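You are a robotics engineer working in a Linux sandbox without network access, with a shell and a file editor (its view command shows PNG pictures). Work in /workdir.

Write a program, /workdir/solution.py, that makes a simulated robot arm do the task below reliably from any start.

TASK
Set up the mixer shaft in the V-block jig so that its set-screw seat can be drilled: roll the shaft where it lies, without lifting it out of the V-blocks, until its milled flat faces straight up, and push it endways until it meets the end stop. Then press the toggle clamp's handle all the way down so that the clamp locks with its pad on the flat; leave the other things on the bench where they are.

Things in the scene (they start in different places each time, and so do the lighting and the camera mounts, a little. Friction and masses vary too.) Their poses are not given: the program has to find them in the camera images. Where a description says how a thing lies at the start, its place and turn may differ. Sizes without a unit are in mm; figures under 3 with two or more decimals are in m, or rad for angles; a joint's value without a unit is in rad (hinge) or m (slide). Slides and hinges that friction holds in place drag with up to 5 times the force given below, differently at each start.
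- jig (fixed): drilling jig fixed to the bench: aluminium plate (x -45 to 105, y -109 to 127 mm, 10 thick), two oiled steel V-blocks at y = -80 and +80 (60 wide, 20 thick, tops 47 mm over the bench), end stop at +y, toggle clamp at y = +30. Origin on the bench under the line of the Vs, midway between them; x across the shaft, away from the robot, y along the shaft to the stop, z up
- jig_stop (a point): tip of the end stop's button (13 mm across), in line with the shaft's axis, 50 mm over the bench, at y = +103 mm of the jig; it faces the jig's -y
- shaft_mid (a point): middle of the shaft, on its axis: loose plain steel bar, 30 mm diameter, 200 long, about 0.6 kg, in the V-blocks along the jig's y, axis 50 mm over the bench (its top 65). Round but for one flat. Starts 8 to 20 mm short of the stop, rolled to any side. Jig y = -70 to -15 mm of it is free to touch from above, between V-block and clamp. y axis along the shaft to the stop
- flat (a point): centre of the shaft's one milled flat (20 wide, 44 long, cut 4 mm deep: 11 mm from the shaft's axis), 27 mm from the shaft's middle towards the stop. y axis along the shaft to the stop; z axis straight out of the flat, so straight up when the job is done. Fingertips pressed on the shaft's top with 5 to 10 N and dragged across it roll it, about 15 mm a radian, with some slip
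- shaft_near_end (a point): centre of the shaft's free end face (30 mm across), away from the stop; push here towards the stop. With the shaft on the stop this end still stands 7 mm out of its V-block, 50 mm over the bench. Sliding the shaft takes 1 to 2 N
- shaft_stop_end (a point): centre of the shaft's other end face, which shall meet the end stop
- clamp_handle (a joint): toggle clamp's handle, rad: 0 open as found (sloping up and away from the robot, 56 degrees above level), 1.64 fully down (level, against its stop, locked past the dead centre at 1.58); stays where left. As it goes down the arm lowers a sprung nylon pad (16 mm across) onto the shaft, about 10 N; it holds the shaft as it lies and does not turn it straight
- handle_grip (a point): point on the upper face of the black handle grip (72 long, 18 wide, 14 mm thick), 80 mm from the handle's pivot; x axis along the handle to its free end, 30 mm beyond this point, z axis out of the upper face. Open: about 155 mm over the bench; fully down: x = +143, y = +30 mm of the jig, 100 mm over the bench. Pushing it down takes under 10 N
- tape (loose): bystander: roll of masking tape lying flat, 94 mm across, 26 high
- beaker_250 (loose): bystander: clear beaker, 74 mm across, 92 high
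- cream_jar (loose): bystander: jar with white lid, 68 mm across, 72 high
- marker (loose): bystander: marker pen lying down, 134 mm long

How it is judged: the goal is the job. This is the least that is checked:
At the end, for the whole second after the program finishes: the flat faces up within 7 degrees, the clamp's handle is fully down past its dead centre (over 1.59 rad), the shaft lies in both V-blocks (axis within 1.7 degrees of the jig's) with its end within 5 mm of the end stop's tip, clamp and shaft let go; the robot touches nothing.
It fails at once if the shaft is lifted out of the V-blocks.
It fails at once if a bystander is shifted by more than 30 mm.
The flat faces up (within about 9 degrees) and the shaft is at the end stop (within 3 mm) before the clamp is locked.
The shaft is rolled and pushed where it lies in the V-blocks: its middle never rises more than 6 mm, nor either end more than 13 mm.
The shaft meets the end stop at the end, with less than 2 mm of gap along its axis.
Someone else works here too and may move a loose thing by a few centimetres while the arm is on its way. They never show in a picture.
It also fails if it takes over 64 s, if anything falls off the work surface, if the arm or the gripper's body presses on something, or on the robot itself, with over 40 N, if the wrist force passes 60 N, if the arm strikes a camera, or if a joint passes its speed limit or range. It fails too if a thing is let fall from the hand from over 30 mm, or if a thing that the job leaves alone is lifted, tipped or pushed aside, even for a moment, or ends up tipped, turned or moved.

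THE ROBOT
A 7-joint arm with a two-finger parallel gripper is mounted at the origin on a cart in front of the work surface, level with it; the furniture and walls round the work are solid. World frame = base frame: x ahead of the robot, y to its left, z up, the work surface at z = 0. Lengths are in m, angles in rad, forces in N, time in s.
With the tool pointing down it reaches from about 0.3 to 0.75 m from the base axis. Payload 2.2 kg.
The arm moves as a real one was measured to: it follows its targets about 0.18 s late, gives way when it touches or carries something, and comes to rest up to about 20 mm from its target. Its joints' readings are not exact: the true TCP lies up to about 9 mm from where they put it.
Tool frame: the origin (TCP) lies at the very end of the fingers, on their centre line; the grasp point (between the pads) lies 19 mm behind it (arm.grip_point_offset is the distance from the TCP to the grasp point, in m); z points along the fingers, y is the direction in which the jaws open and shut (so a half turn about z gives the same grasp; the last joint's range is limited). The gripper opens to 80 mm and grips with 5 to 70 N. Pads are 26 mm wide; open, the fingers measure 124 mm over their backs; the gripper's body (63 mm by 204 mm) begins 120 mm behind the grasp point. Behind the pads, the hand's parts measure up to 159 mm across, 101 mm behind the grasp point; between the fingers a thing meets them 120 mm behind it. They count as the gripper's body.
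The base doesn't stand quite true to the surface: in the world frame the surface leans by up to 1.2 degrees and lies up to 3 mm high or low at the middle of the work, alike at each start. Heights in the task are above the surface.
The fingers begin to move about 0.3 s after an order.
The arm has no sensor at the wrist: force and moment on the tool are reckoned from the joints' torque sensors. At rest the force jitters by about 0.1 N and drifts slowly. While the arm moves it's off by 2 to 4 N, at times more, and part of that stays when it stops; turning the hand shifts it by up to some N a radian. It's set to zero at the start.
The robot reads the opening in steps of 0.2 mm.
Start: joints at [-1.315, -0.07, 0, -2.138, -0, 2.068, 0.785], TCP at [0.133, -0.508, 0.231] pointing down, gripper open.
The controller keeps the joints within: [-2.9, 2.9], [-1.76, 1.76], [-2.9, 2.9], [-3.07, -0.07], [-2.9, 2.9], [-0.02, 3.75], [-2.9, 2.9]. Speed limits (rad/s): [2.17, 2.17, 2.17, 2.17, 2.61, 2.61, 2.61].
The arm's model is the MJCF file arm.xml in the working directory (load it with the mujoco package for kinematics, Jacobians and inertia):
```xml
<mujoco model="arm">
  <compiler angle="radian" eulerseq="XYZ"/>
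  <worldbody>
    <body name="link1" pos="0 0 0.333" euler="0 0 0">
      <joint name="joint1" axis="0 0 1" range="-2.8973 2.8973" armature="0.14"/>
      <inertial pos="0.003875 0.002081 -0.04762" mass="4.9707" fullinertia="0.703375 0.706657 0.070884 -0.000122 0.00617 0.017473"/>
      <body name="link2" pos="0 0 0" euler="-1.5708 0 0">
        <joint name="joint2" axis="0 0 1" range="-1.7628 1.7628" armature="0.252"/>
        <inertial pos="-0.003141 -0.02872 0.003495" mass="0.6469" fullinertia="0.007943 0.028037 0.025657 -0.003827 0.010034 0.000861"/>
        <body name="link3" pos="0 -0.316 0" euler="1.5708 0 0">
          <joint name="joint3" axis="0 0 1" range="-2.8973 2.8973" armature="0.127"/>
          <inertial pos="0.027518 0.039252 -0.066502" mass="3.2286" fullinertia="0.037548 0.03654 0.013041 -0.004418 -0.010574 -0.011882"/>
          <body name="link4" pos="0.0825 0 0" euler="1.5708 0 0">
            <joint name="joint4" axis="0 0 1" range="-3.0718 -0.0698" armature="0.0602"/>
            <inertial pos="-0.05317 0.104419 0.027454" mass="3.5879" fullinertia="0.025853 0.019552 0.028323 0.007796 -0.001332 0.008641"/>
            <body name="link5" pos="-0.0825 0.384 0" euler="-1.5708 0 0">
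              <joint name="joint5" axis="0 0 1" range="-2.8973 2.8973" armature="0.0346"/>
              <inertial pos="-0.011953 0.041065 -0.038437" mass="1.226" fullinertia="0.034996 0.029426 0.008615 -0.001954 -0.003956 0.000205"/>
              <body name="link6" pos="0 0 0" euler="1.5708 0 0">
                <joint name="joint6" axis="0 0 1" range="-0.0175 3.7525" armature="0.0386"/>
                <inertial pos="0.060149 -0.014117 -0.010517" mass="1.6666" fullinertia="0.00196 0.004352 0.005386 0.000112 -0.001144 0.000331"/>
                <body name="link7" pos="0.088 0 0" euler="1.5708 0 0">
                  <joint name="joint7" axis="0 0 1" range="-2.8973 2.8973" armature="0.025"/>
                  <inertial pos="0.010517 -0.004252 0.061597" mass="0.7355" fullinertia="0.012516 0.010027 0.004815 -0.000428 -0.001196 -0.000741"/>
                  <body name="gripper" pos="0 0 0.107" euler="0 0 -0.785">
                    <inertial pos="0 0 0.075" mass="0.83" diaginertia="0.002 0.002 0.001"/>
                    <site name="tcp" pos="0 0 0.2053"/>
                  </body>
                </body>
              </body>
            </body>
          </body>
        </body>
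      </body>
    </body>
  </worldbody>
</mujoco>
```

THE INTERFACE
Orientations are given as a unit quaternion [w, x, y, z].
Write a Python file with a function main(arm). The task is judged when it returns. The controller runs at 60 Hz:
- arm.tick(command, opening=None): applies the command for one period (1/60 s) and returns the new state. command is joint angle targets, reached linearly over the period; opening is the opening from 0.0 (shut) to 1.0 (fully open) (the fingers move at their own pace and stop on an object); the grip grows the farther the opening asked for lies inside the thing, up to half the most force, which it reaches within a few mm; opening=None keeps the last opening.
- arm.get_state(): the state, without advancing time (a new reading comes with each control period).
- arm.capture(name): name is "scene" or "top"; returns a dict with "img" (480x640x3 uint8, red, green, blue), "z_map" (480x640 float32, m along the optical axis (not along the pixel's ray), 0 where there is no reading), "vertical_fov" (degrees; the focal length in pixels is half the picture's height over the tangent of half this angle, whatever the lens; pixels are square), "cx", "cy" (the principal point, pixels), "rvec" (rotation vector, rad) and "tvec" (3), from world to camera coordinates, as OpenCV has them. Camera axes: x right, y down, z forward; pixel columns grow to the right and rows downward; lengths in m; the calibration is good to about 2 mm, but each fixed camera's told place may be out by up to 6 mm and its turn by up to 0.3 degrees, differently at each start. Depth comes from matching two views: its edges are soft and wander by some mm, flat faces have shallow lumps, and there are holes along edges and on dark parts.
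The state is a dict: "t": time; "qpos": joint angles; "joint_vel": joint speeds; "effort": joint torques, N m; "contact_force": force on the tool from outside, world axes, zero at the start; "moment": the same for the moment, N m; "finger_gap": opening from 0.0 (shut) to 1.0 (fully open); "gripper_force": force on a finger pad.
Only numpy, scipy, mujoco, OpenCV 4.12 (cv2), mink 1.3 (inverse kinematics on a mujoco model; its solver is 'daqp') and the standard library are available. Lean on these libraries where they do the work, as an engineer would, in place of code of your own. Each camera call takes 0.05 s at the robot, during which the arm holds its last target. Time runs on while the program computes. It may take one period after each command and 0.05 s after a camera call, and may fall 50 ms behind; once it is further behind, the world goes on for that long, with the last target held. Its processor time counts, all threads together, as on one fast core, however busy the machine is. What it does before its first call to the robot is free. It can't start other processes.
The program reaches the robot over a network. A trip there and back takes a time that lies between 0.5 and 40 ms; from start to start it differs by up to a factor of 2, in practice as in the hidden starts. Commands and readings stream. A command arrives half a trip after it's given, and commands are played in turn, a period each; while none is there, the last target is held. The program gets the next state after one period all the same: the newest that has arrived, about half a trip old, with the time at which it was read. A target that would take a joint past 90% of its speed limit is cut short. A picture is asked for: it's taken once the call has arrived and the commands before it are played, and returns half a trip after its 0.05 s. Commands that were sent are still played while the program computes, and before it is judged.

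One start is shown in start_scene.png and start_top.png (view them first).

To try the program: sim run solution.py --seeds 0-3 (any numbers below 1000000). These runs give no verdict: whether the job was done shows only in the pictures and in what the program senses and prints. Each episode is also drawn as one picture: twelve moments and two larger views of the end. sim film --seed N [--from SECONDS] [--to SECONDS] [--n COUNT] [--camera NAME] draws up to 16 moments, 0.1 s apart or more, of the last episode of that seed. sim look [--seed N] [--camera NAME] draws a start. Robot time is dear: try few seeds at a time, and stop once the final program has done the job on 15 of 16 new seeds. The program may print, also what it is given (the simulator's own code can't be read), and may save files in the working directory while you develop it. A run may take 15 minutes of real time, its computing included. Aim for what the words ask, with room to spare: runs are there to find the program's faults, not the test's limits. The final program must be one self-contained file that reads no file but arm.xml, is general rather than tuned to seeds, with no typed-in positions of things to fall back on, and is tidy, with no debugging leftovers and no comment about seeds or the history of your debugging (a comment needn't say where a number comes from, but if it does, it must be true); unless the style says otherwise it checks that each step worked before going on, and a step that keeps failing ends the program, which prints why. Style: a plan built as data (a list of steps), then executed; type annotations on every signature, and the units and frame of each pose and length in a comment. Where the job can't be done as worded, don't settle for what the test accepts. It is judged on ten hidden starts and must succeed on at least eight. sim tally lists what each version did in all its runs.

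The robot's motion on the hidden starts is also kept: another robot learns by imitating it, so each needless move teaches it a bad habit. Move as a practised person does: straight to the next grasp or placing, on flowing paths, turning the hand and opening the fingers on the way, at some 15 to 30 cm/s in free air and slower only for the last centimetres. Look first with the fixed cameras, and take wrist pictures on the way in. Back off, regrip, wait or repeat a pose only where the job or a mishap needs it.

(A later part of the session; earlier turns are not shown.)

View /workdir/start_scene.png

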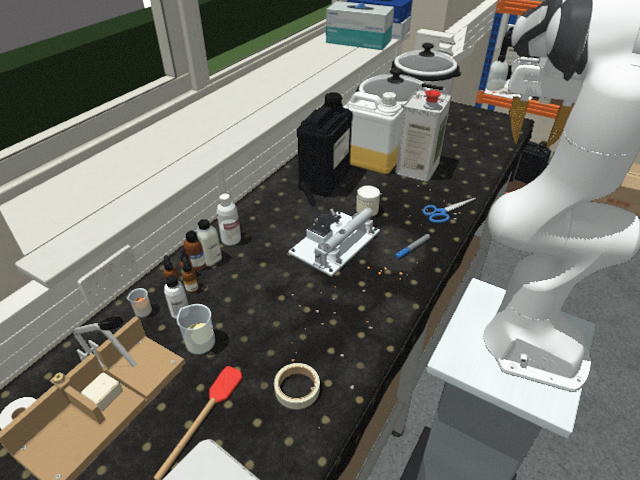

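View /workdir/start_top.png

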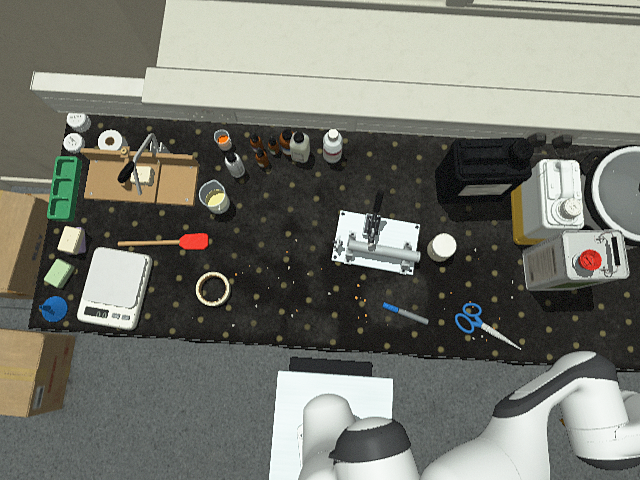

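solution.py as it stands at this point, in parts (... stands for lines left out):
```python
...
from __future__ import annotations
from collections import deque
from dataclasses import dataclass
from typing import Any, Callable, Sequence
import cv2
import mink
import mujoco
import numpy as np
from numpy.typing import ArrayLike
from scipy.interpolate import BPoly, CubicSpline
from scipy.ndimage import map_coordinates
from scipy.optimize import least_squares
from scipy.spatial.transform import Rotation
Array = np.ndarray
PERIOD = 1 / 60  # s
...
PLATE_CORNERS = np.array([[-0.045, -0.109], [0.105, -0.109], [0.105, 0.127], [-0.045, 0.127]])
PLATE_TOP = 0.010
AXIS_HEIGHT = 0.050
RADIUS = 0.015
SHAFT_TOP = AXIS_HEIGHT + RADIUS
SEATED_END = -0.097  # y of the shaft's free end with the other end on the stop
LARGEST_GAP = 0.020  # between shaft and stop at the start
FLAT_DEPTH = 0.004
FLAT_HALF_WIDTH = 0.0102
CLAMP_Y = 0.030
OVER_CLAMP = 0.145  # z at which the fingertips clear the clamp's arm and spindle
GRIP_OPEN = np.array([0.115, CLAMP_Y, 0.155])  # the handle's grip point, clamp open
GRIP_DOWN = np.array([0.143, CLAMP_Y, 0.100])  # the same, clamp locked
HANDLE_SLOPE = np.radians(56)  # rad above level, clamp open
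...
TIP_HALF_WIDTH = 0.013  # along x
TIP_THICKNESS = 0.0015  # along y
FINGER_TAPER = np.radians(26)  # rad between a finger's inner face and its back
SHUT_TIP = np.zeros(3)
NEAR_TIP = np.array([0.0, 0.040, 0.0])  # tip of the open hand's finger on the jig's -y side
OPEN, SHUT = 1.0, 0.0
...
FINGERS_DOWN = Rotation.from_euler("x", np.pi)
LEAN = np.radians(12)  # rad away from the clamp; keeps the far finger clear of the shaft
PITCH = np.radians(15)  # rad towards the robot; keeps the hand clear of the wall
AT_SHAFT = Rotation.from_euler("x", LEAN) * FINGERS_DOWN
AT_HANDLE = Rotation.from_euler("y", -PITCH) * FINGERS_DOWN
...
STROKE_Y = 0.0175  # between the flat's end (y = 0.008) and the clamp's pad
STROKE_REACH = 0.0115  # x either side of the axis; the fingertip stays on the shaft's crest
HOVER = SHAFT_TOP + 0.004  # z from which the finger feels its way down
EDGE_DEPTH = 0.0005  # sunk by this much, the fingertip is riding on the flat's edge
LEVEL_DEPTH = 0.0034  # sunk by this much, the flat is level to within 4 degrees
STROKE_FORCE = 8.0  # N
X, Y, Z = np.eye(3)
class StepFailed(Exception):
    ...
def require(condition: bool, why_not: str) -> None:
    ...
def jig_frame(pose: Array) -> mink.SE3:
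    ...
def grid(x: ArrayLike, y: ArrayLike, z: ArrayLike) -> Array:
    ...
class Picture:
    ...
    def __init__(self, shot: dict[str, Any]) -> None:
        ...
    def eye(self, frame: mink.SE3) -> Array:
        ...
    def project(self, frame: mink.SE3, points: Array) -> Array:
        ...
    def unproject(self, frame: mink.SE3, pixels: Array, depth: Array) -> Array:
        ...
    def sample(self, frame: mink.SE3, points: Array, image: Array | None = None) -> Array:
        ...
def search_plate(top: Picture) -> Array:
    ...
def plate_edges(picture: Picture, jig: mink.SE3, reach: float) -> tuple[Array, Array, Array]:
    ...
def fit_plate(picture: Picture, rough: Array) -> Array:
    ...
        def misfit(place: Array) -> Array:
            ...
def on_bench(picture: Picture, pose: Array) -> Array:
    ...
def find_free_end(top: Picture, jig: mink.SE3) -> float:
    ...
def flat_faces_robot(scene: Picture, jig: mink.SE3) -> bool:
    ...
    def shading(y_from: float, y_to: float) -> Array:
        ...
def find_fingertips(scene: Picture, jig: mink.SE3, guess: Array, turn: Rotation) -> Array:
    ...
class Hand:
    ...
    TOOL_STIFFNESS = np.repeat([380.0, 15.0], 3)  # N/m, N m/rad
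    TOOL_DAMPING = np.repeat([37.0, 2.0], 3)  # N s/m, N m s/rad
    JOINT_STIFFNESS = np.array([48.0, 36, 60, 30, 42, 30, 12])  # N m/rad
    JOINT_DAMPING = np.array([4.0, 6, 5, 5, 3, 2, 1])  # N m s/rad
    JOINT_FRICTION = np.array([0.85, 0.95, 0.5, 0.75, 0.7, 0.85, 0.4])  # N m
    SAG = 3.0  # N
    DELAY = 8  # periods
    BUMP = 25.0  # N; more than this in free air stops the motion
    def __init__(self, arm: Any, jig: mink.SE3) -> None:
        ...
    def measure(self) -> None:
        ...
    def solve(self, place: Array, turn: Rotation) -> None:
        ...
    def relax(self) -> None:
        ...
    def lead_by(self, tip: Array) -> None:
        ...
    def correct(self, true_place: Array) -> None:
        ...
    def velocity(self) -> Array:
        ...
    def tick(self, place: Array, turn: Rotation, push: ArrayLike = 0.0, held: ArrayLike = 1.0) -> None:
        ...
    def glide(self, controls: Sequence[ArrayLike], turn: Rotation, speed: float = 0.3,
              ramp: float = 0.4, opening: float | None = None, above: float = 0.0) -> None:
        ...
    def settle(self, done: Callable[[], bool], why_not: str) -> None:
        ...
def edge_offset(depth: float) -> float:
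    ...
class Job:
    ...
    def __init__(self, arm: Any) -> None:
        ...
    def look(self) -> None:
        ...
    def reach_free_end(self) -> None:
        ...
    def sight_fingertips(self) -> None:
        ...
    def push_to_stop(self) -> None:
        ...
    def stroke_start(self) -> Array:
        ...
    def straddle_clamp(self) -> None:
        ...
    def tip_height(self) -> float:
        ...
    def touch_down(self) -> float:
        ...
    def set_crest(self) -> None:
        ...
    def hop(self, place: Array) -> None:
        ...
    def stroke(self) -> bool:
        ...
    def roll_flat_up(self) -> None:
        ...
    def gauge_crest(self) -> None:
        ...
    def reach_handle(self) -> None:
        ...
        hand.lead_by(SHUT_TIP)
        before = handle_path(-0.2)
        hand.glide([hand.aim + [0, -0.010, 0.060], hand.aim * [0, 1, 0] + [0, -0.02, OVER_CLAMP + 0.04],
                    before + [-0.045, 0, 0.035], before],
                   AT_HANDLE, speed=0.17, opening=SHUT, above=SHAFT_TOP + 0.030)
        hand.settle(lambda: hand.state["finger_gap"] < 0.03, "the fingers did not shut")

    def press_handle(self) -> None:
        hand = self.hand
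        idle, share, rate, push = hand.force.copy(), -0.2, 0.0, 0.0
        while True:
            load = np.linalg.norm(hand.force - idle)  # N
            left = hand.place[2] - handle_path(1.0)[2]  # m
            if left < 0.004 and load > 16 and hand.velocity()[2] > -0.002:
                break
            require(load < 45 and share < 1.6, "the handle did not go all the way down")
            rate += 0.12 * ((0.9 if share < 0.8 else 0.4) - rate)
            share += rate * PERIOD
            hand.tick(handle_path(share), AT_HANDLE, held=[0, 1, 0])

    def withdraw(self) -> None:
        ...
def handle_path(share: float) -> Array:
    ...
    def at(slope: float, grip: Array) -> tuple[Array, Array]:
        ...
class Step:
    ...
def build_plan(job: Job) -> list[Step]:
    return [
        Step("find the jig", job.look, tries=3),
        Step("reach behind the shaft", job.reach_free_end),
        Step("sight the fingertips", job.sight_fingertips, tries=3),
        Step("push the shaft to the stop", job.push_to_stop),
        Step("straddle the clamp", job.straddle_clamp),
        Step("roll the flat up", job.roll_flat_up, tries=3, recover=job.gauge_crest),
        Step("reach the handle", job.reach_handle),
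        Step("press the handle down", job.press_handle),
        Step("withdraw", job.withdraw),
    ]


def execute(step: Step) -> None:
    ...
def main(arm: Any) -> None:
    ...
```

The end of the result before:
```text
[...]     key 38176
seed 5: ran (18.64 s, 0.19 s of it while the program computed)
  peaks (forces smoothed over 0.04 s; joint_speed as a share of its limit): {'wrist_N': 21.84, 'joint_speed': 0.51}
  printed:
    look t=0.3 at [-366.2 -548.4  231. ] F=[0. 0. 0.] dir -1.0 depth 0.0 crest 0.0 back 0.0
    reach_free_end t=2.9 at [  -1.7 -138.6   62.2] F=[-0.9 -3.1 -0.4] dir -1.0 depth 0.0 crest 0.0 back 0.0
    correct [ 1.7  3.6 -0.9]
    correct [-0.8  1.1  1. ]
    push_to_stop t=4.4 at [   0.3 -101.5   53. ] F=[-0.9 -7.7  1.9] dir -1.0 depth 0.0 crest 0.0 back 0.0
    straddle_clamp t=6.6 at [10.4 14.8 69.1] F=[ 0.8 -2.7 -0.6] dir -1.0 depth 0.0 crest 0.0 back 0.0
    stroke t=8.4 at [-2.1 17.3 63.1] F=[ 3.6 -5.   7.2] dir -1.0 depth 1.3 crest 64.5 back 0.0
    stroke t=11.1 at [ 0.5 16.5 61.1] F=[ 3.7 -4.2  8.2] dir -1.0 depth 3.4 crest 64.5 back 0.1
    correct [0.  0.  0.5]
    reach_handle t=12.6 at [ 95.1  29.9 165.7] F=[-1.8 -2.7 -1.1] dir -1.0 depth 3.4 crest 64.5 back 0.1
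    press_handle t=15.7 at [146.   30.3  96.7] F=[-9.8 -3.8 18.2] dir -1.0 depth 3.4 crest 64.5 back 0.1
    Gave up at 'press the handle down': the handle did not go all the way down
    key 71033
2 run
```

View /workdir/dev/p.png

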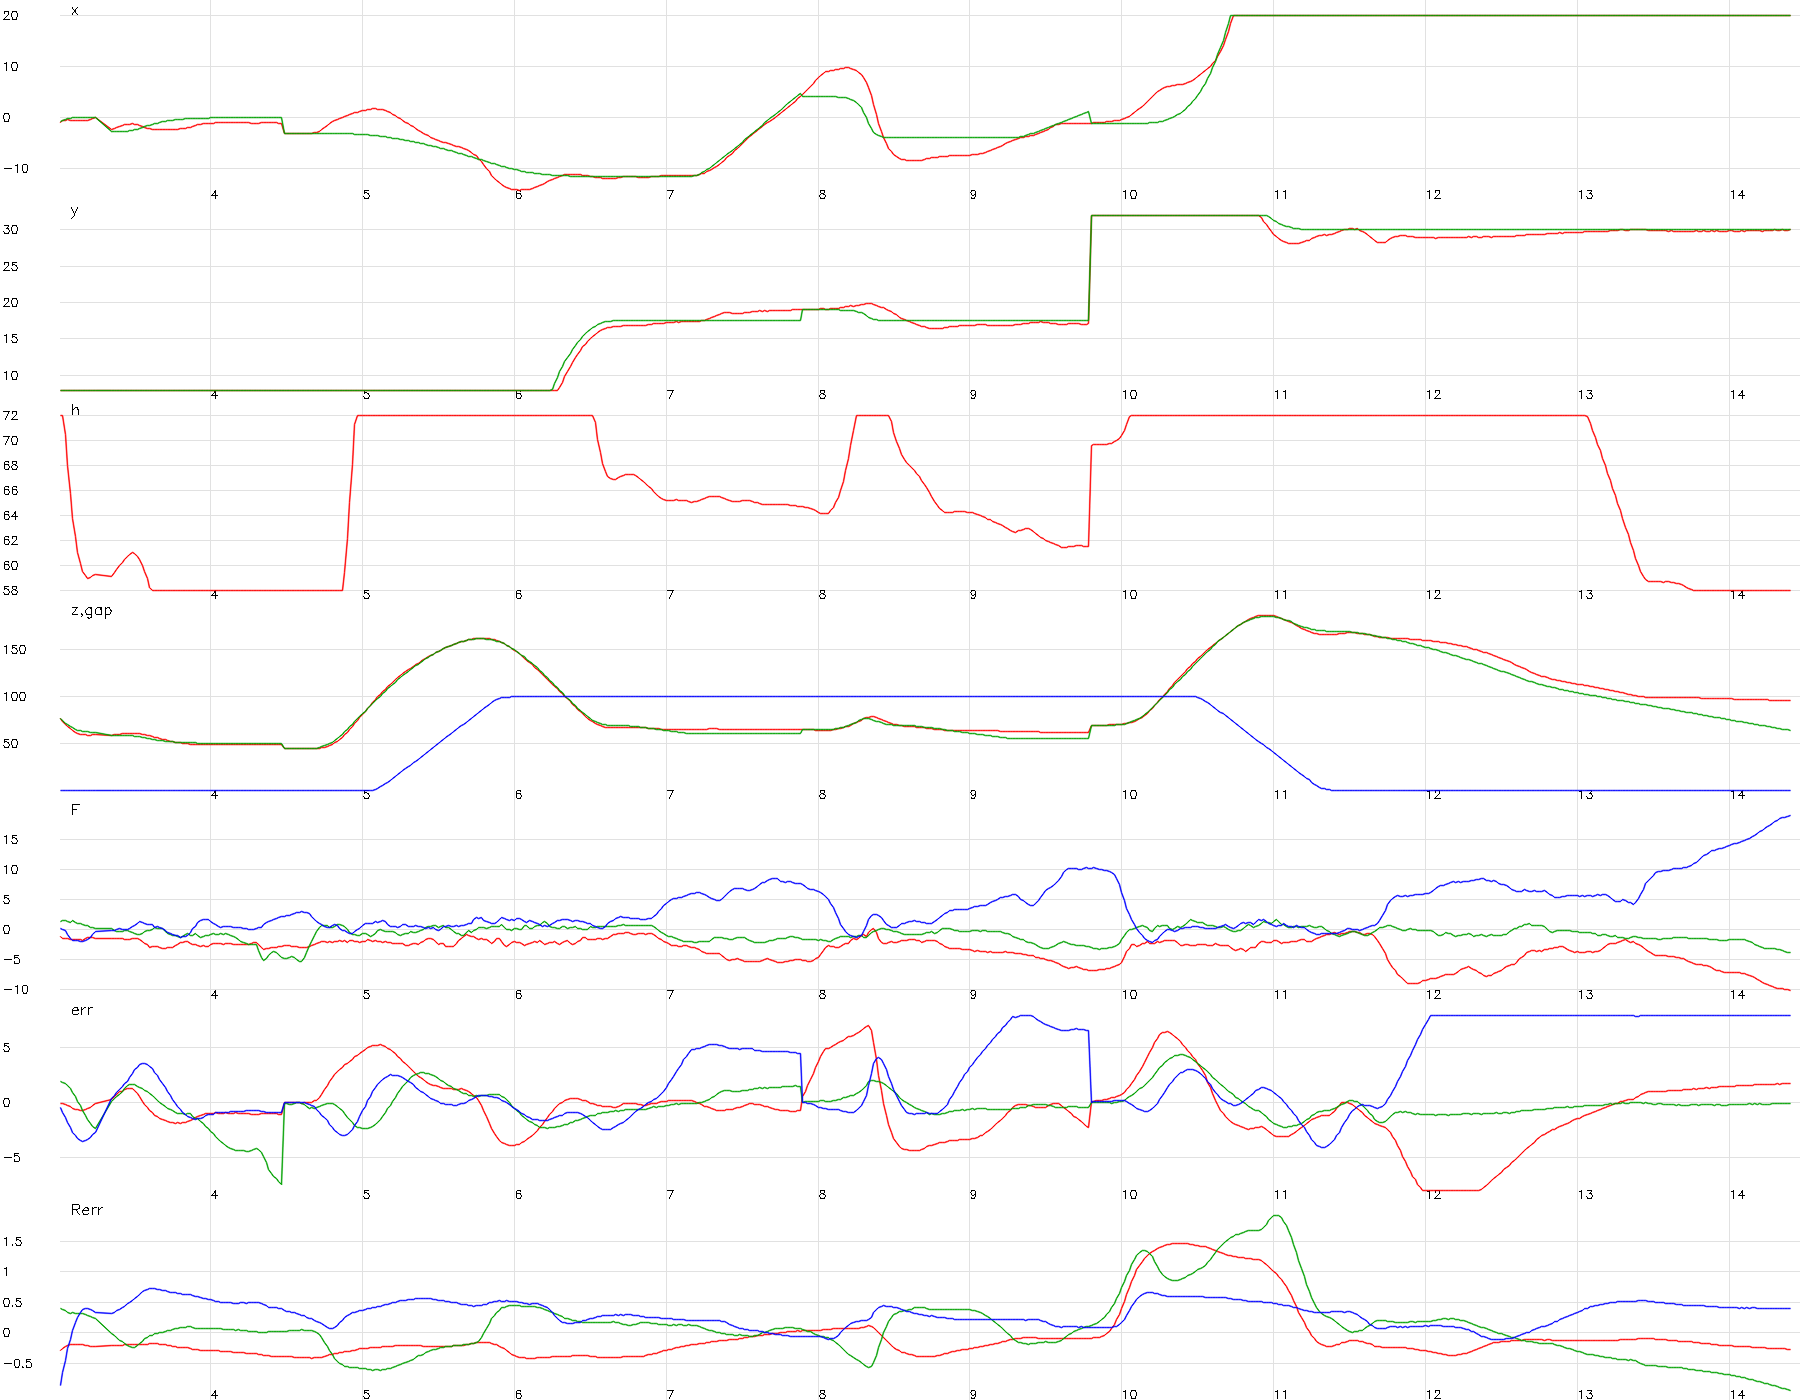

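```bash
cd /workdir; cat > dev/fin.py <<'E'
import sys,pickle;sys.path.insert(0,'.')
from solution import *
def show(seeds):
  rows=[]
  for sd in seeds:
    P=pickle.load(open(f'dev/r{sd}.pkl','rb'))['pics'];top,sc=Picture(P[0][1]),Picture(P[1][1]);rough=search_plate(top);row=[]
    for a,b in((top,Picture(P[-2][1])),(sc,Picture(P[-1][1]))):
        T=jig_frame(fit_plate(a,rough));u,v=a.project(T,np.array([0.03,.02,.06])).astype(int)
        row.append(cv2.resize(b.rgb[v-28:v+28,u-42:u+42,::-1].astype('u1'),None,fx=5.5,fy=5.5,interpolation=2))
        ph=np.radians(np.linspace(70,-110,154))[:,None];Y=np.linspace(.125,-.115,462)
        I=b.sample(T,grid(.015*np.sin(ph),Y,.05+.015*np.cos(ph)));J=np.clip(128+3*(I-np.median(I[:,280:360],1)[:,None]),0,255)
        im=cv2.cvtColor(np.vstack([I,J]).astype('u1'),8)
        for y in(.103,.052,.008,-.097): im[::4,int((.125-y)/.24*461)]=(0,0,255)
        for q in(42.8,-42.8): im[int((70-q)/180*153)+154,::6]=(0,255,0)
        row.append(im)
    im=np.hstack(row);cv2.putText(im,str(sd),(5,20),0,.7,(0,255,255),2);rows.append(im)
  cv2.imwrite('dev/u.png',np.vstack(rows))
if __name__=='__main__': show(sys.argv[1:])
E
python dev/fin.py 7 5
python - <<'E'
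import pickle,numpy as np
np.set_printoptions(precision=2,suppress=True,linewidth=150)
for s in(7,5):
  print(s)
  L=pickle.load(open(f'dev/r{s}.pkl','rb'))['log']
  for l in [l for l in L if l['tag']=='stroke'][::5]: print(round(l['t'],2),l['tcp']*1e3,round(l['h']*1e3,2),l['F'],l['push'],np.degrees(l['Rerr']))
  for l in [l for l in L if l['tag']=='press_handle'][::8]: print(round(l['t'],2),l['tcp']*1e3,l['ref']*1e3,l['F'])
E
```

View /workdir/dev/u.png

```text
7
6.62 [-11.88  16.52  67.14] 67.1 [-1.42  0.43  1.02] [0. 0. 0.] [-0.41  0.17  0.28]
6.7 [-11.78  16.77  67.08] 67.04 [-0.62  0.7   2.13] [0. 0. 0.] [-0.4   0.15  0.29]
6.78 [-11.57  16.88  67.24] 67.21 [-0.75  0.7   1.79] [0. 0. 0.] [-0.39  0.13  0.29]
6.87 [-11.73  16.89  66.54] 66.5 [-0.77  0.74  1.74] [0. 0. 0.] [-0.37  0.17  0.25]
6.95 [-11.5   17.13  65.49] 65.46 [-1.4  -0.17  2.93] [0. 0. 0.] [-0.32  0.14  0.25]
7.03 [-11.36  17.28  65.21] 65.18 [-2.57 -1.16  4.97] [0. 0. 0.] [-0.27  0.13  0.23]
7.12 [-11.34  17.41  65.21] 65.18 [-2.7  -1.9   5.52] [ 1.77  2.   -0.66] [-0.22  0.13  0.21]
7.2 [-11.27  17.43  65.1 ] 65.08 [-3.21 -2.09  6.11] [ 2.6   2.   -1.35] [-0.18  0.11  0.2 ]
7.28 [-10.4   17.79  65.49] 65.48 [-3.99 -1.94  5.29] [ 2.87  2.   -2.  ] [-0.16  0.05  0.2 ]
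7.37 [-8.75 18.5  65.4 ] 65.4 [-4.26 -1.33  5.  ] [ 2.96  2.   -2.88] [-0.13 -0.01  0.19]
7.45 [-6.56 18.54 65.11] 65.11 [-4.93 -1.54  6.75] [ 2.99  2.   -3.56] [-0.11 -0.04  0.1 ]
7.53 [-4.2  18.64 65.14] 65.14 [-5.31 -1.65  6.44] [ 3.    2.   -4.01] [-0.07 -0.05  0.05]
7.62 [-2.1  18.85 64.91] 64.91 [-5.32 -2.08  7.47] [ 3.    2.   -4.48] [-0.04 -0.02  0.03]
7.7 [-0.39 18.85 64.87] 64.87 [-5.2  -1.76  8.51] [ 3.    2.   -4.64] [-0.02  0.05 -0.02]
7.78 [ 1.51 18.96 64.84] 64.84 [-5.29 -1.46  7.87] [ 3.    2.   -4.71] [ 0.01  0.08 -0.04]
7.87 [ 3.6  18.99 64.71] 64.71 [-4.95 -1.36  7.64] [ 3.    2.   -4.87] [ 0.03  0.07 -0.06]
8.53 [-7.99 17.99 69.34] 69.29 [-1.93 -0.46  0.65] [0. 0. 0.] [-0.29  0.35  0.39]
8.62 [-8.38 17.26 67.86] 67.8 [-1.61 -0.83  1.41] [0. 0. 0.] [-0.36  0.39  0.33]
8.7 [-8.2  16.65 66.53] 66.47 [-2.02 -0.68  1.18] [0. 0. 0.] [-0.39  0.41  0.29]
8.78 [-7.75 16.38 64.84] 64.79 [-1.97 -0.43  1.7 ] [0. 0. 0.] [-0.38  0.38  0.26]
8.87 [-7.49 16.67 64.27] 64.22 [-3.09  0.21  3.09] [0. 0. 0.] [-0.32  0.39  0.23]
8.95 [-7.37 16.83 64.36] 64.31 [-3.23 -0.36  3.33] [0. 0. 0.] [-0.28  0.38  0.22]
9.03 [-7.27 16.89 64.13] 64.09 [-3.57 -0.22  3.88] [0. 0. 0.] [-0.25  0.36  0.22]
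9.12 [-6.69 16.9  63.71] 63.68 [-3.73 -0.26  4.24] [0. 0. 0.] [-0.21  0.27  0.22]
9.2 [-5.67 16.87 63.22] 63.21 [-3.82 -0.33  5.28] [ 0.    2.   -0.38] [-0.16  0.11  0.21]
9.28 [-4.47 16.91 62.69] 62.7 [-3.85 -1.12  5.78] [ 0.    2.   -1.19] [-0.1  -0.09  0.21]
9.37 [-3.74 17.06 62.9 ] 62.91 [-4.16 -1.92  4.43] [ 0.    2.   -2.02] [-0.08 -0.18  0.21]
9.45 [-3.21 17.31 62.37] 62.38 [-4.71 -2.74  4.85] [ 0.    2.   -3.14] [-0.09 -0.16  0.21]
9.53 [-1.99 17.18 61.81] 61.82 [-5.16 -3.02  7.07] [ 0.    2.   -3.83] [-0.09 -0.15  0.14]
9.62 [-1.22 17.05 61.42] 61.42 [-6.11 -2.01  9.49] [ 0.    2.   -4.06] [-0.1  -0.09  0.1 ]
9.7 [-1.2  17.1  61.58] 61.58 [-6.19 -2.59 10.12] [ 0.    2.   -3.73] [-0.09  0.03  0.1 ]
9.78 [-1.13 17.07 61.47] 61.47 [-6.75 -2.85 10.19] [ 0.    2.   -3.38] [-0.09  0.11  0.09]
11.33 [ 95.81  29.27 165.5 ] [ 97.    30.   169.58] [-0.91  0.1  -0.63]
11.47 [ 97.61  29.95 167.32] [ 97.58  30.   169.16] [-0.58 -0.81 -0.12]
11.6 [100.23  29.56 166.3 ] [101.43  30.   166.57] [-0.81 -0.99  0.23]
11.73 [105.08  28.29 162.49] [107.34  30.   162.58] [-3.96  0.55  3.17]
11.87 [108.51  29.16 161.26] [113.91  30.   157.93] [-8.6  -0.13  5.6 ]
12.0 [111.99  28.94 159.68] [120.4   30.   152.51] [-8.4  -0.12  5.93]
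12.13 [116.92  28.94 156.9 ] [126.47  30.   146.44] [-7.49 -0.48  7.56]
12.27 [122.92  28.97 152.59] [131.94  30.   139.81] [-6.25 -0.86  8.05]
12.4 [129.08  29.01 146.26] [136.63  30.   132.69] [-7.76 -1.08  8.22]
12.53 [134.45  29.04 137.89] [140.41  30.   125.14] [-6.17 -0.74  7.38]
12.67 [138.9   29.26 128.29] [143.15  30.   117.22] [-3.83  0.79  6.53]
12.8 [141.71  29.45 120.08] [144.45  30.   110.91] [-3.23 -0.02  6.14]
12.93 [143.01  29.63 115.18] [144.92  30.   106.2 ] [-3.28 -0.15  5.7 ]
13.07 [143.92  29.69 111.38] [145.    30.   102.07] [-3.65 -0.53  5.63]
13.2 [144.67  29.78 107.23] [145.    30.    98.15] [-2.56 -1.    5.6 ]
13.33 [145.26  29.93 102.57] [145.    30.    94.32] [-2.01 -1.54  4.56]
13.47 [145.98  29.9   99.28] [145.    30.    90.51] [-3.58 -1.51  8.16]
13.6 [146.09  29.8   99.34] [145.    30.    86.72] [-4.42 -1.51  9.88]
13.73 [146.21  29.73  98.92] [145.    30.    82.93] [-5.35 -1.4  10.48]
13.87 [146.32  29.79  98.02] [145.    30.    79.14] [-6.11 -1.61 12.85]
14.0 [146.49  29.82  97.54] [145.    30.    75.35] [-7.2  -1.65 13.97]
14.13 [146.6   29.86  96.91] [145.    30.    71.56] [-7.66 -2.01 15.21]
14.27 [146.68  29.84  96.25] [145.    30.    67.77] [-9.32 -3.17 17.27]
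14.4 [146.76  29.95  95.6 ] [145.    30.    63.99] [-10.04  -3.83  19.05]
5
6.58 [10.43 15.03 69.  ] 69.04 [ 0.72 -2.83 -0.54] [0. 0. 0.] [-0.46  0.22  0.2 ]
6.66 [10.85 15.51 69.4 ] 69.43 [ 0.76 -3.8  -0.13] [0. 0. 0.] [-0.46  0.16  0.25]
6.74 [10.91 15.91 69.34] 69.37 [ 1.24 -4.36  0.62] [0. 0. 0.] [-0.46  0.16  0.28]
6.83 [10.64 16.17 68.3 ] 68.34 [ 1.16 -4.26  0.75] [0. 0. 0.] [-0.45  0.23  0.27]
6.91 [10.84 16.27 66.76] 66.8 [ 0.41 -3.92  0.11] [0. 0. 0.] [-0.42  0.22  0.21]
6.99 [11.05 16.3  65.01] 65.05 [-0.15 -2.99  0.5 ] [0. 0. 0.] [-0.39  0.2   0.21]
7.08 [11.19 16.33 64.45] 64.48 [-1.5  -3.46  2.74] [0. 0. 0.] [-0.36  0.19  0.18]
7.16 [11.28 16.4  64.51] 64.54 [-1.87 -4.19  3.29] [0. 0. 0.] [-0.33  0.17  0.16]
7.24 [11.3  16.5  64.43] 64.46 [-2.17 -4.67  3.43] [-1.08  2.   -0.4 ] [-0.31  0.17  0.16]
7.33 [11.32 16.58 64.26] 64.3 [-2.61 -5.39  3.89] [-2.37  2.   -1.33] [-0.29  0.16  0.17]
7.41 [10.87 16.77 64.24] 64.26 [-1.41 -5.85  3.92] [-2.79  2.   -2.19] [-0.32  0.07  0.18]
7.49 [10.48 16.81 64.19] 64.14 [-0.19 -5.43  4.88] [-2.93  2.   -2.95] [-0.38 -0.26  0.12]
7.58 [10.2  16.83 64.25] 64.15 [ 1.11 -4.97  5.16] [-2.98  2.   -3.52] [-0.43 -0.61  0.04]
7.66 [10.02 16.88 64.24] 64.08 [ 1.98 -5.07  5.17] [-2.99  2.   -4.07] [-0.45 -0.91  0.  ]
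7.74 [ 9.84 16.89 64.24] 64.04 [ 2.28 -5.42  5.54] [-3.    2.   -4.58] [-0.45 -1.15 -0.01]
7.83 [ 9.67 16.92 64.25] 64.02 [ 2.75 -5.08  5.76] [-3.    2.   -4.98] [-0.44 -1.38 -0.01]
7.91 [ 9.45 16.98 64.25] 63.99 [ 3.31 -5.27  5.85] [-3.    2.   -5.41] [-0.44 -1.59 -0.01]
7.99 [ 8.99 16.99 64.27] 63.99 [ 3.85 -4.93  6.22] [-3.    2.   -5.74] [-0.44 -1.77 -0.01]
8.07 [ 7.85 17.02 64.22] 63.96 [ 4.26 -4.56  7.23] [-3.    2.   -5.94] [-0.44 -1.86 -0.01]
8.16 [ 6.1  17.07 64.24] 64.04 [ 3.73 -3.89  8.  ] [-3.    2.   -5.89] [-0.43 -1.87 -0.02]
8.24 [ 3.54 17.2  64.06] 63.95 [ 3.53 -4.57  7.96] [-3.    2.   -5.67] [-0.42 -1.79 -0.02]
8.32 [ 0.2  17.3  63.57] 63.57 [ 3.42 -4.43  7.57] [-1.23  2.   -5.6 ] [-0.4  -1.62 -0.03]
8.99 [ 4.2  17.31 73.17] 73.16 [-0.1  -3.8  -0.07] [0. 0. 0.] [-0.14 -0.15  0.23]
9.07 [ 3.15 16.82 69.91] 69.91 [-0.47 -2.73 -0.05] [0. 0. 0.] [-0.21  0.04  0.19]
9.16 [ 2.79 16.55 67.64] 67.64 [ 0.23 -1.94  0.97] [0. 0. 0.] [-0.26  0.14  0.16]
9.24 [ 2.73 16.29 65.55] 65.56 [ 0.69 -2.41  1.31] [0. 0. 0.] [-0.31  0.18  0.16]
9.32 [ 2.77 15.96 63.67] 63.68 [ 0.46 -3.04  1.86] [0. 0. 0.] [-0.36  0.2   0.2 ]
9.41 [ 2.91 15.84 62.26] 62.27 [-0.12 -3.35  3.05] [0. 0. 0.] [-0.37  0.19  0.21]
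9.49 [ 3.01 16.08 62.12] 62.13 [-0.87 -3.78  4.73] [0. 0. 0.] [-0.36  0.17  0.21]
9.57 [ 3.02 16.08 62.14] 62.14 [-1.2  -4.21  4.87] [ 0.    2.   -0.85] [-0.35  0.17  0.2 ]
9.66 [ 3.14 16.41 62.2 ] 62.21 [-1.28 -4.62  4.89] [ 0.    2.   -1.65] [-0.34  0.14  0.23]
9.74 [ 3.09 16.58 62.12] 62.12 [-0.96 -4.99  4.55] [ 0.    2.   -2.54] [-0.36  0.09  0.25]
9.82 [ 2.95 16.37 61.86] 61.86 [-0.74 -4.39  5.61] [ 0.    2.   -3.32] [-0.4  -0.02  0.21]
9.91 [ 2.86 16.5  61.94] 61.94 [-0.47 -4.42  5.7 ] [ 0.    2.   -3.95] [-0.43 -0.15  0.22]
9.99 [ 2.77 16.46 61.78] 61.77 [ 0.2  -4.62  5.75] [ 0.    2.   -4.57] [-0.47 -0.29  0.2 ]
10.07 [ 2.69 16.44 61.78] 61.76 [ 0.72 -4.73  5.83] [ 0.    2.   -5.16] [-0.5 -0.4  0.2]
10.16 [ 2.62 16.44 61.73] 61.71 [ 1.33 -4.51  5.68] [ 0.    2.   -5.76] [-0.53 -0.52  0.18]
10.24 [ 2.55 16.45 61.68] 61.65 [ 1.54 -4.45  6.11] [ 0.    2.   -6.33] [-0.54 -0.62  0.15]
10.32 [ 2.46 16.46 61.64] 61.61 [ 2.15 -4.51  6.35] [ 0.    2.   -6.84] [-0.55 -0.72  0.11]
10.41 [ 2.38 16.48 61.57] 61.53 [ 2.45 -4.58  6.86] [ 0.    2.   -7.24] [-0.56 -0.82  0.07]
10.49 [ 2.31 16.42 61.53] 61.5 [ 2.45 -3.97  7.02] [ 0.    2.   -7.55] [-0.57 -0.93  0.03]
10.57 [ 2.2  16.54 61.49] 61.45 [ 2.75 -3.82  6.95] [ 0.    2.   -7.84] [-0.57 -1.02 -0.  ]
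10.66 [ 2.17 16.49 61.51] 61.46 [ 2.99 -3.97  6.96] [ 0.    2.   -8.16] [-0.59 -1.14 -0.04]
10.74 [ 1.78 16.49 61.36] 61.32 [ 3.29 -4.23  7.37] [ 0.    2.   -8.43] [-0.59 -1.19 -0.06]
10.82 [ 1.27 16.46 61.18] 61.15 [ 3.   -4.04  8.39] [ 0.    2.   -8.52] [-0.59 -1.24 -0.07]
10.91 [ 0.96 16.51 61.15] 61.13 [ 2.93 -4.2   8.58] [ 0.    2.   -8.43] [-0.6  -1.33 -0.07]
10.99 [ 0.72 16.48 61.12] 61.1 [ 3.37 -4.13  8.36] [ 0.    2.   -8.34] [-0.6  -1.42 -0.07]
12.59 [ 95.31  29.83 165.8 ] [ 96.99  30.   169.59] [-1.93 -2.82 -0.71]
12.72 [ 97.46  30.18 168.13] [ 97.58  30.   169.16] [-1.96 -3.31  0.17]
12.86 [100.1   29.73 166.23] [101.43  30.   166.57] [-2.62 -2.32  0.46]
12.99 [104.93  28.95 162.25] [107.34  30.   162.58] [-3.48 -1.66  3.18]
13.12 [109.49  29.45 160.81] [113.91  30.   157.93] [-6.26 -3.02  3.45]
13.26 [114.25  29.32 158.48] [120.4   30.   152.51] [-5.86 -3.3   4.52]
13.39 [119.81  29.38 154.85] [126.47  30.   146.44] [-5.04 -3.44  4.94]
13.53 [125.52  29.45 149.8 ] [131.94  30.   139.81] [-5.09 -3.07  4.84]
13.66 [131.11  29.55 142.79] [136.63  30.   132.69] [-3.66 -3.32  5.38]
13.79 [135.97  29.73 133.87] [140.41  30.   125.14] [-2.28 -2.9   3.87]
13.93 [139.73  29.86 124.13] [143.15  30.   117.22] [-2.09 -3.49  4.46]
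14.06 [142.03  30.04 117.07] [144.45  30.   110.91] [-1.84 -4.16  4.55]
14.19 [143.11  30.16 112.7 ] [144.92  30.   106.2 ] [-2.07 -3.47  3.43]
14.32 [143.92  30.25 108.67] [145.    30.   102.07] [-1.08 -3.35  2.07]
14.46 [144.54  30.38 104.11] [145.    30.    98.15] [-1.61 -3.63  1.71]
14.59 [145.31  30.23 100.85] [145.    30.    94.32] [-3.58 -3.36  5.5 ]
14.72 [145.32  30.21 100.84] [145.    30.    90.51] [-4.72 -3.3   6.7 ]
14.86 [145.4   30.25 100.55] [145.    30.    86.72] [-5.19 -3.27  7.95]
14.99 [145.56  30.24  99.8 ] [145.    30.    82.93] [-6.53 -3.59 10.7 ]
15.12 [145.65  30.27  99.28] [145.    30.    79.14] [-7.53 -3.89 12.29]
15.26 [145.71  30.32  98.63] [145.    30.    75.35] [-8.69 -3.7  13.97]
15.39 [145.82  30.31  98.04] [145.    30.    71.56] [-8.81 -3.61 14.9 ]
15.53 [145.93  30.34  97.35] [145.    30.    67.77] [-9.46 -3.67 16.56]
15.66 [146.04  30.31  96.7 ] [145.    30.    63.99] [-9.81 -3.76 18.19]
```

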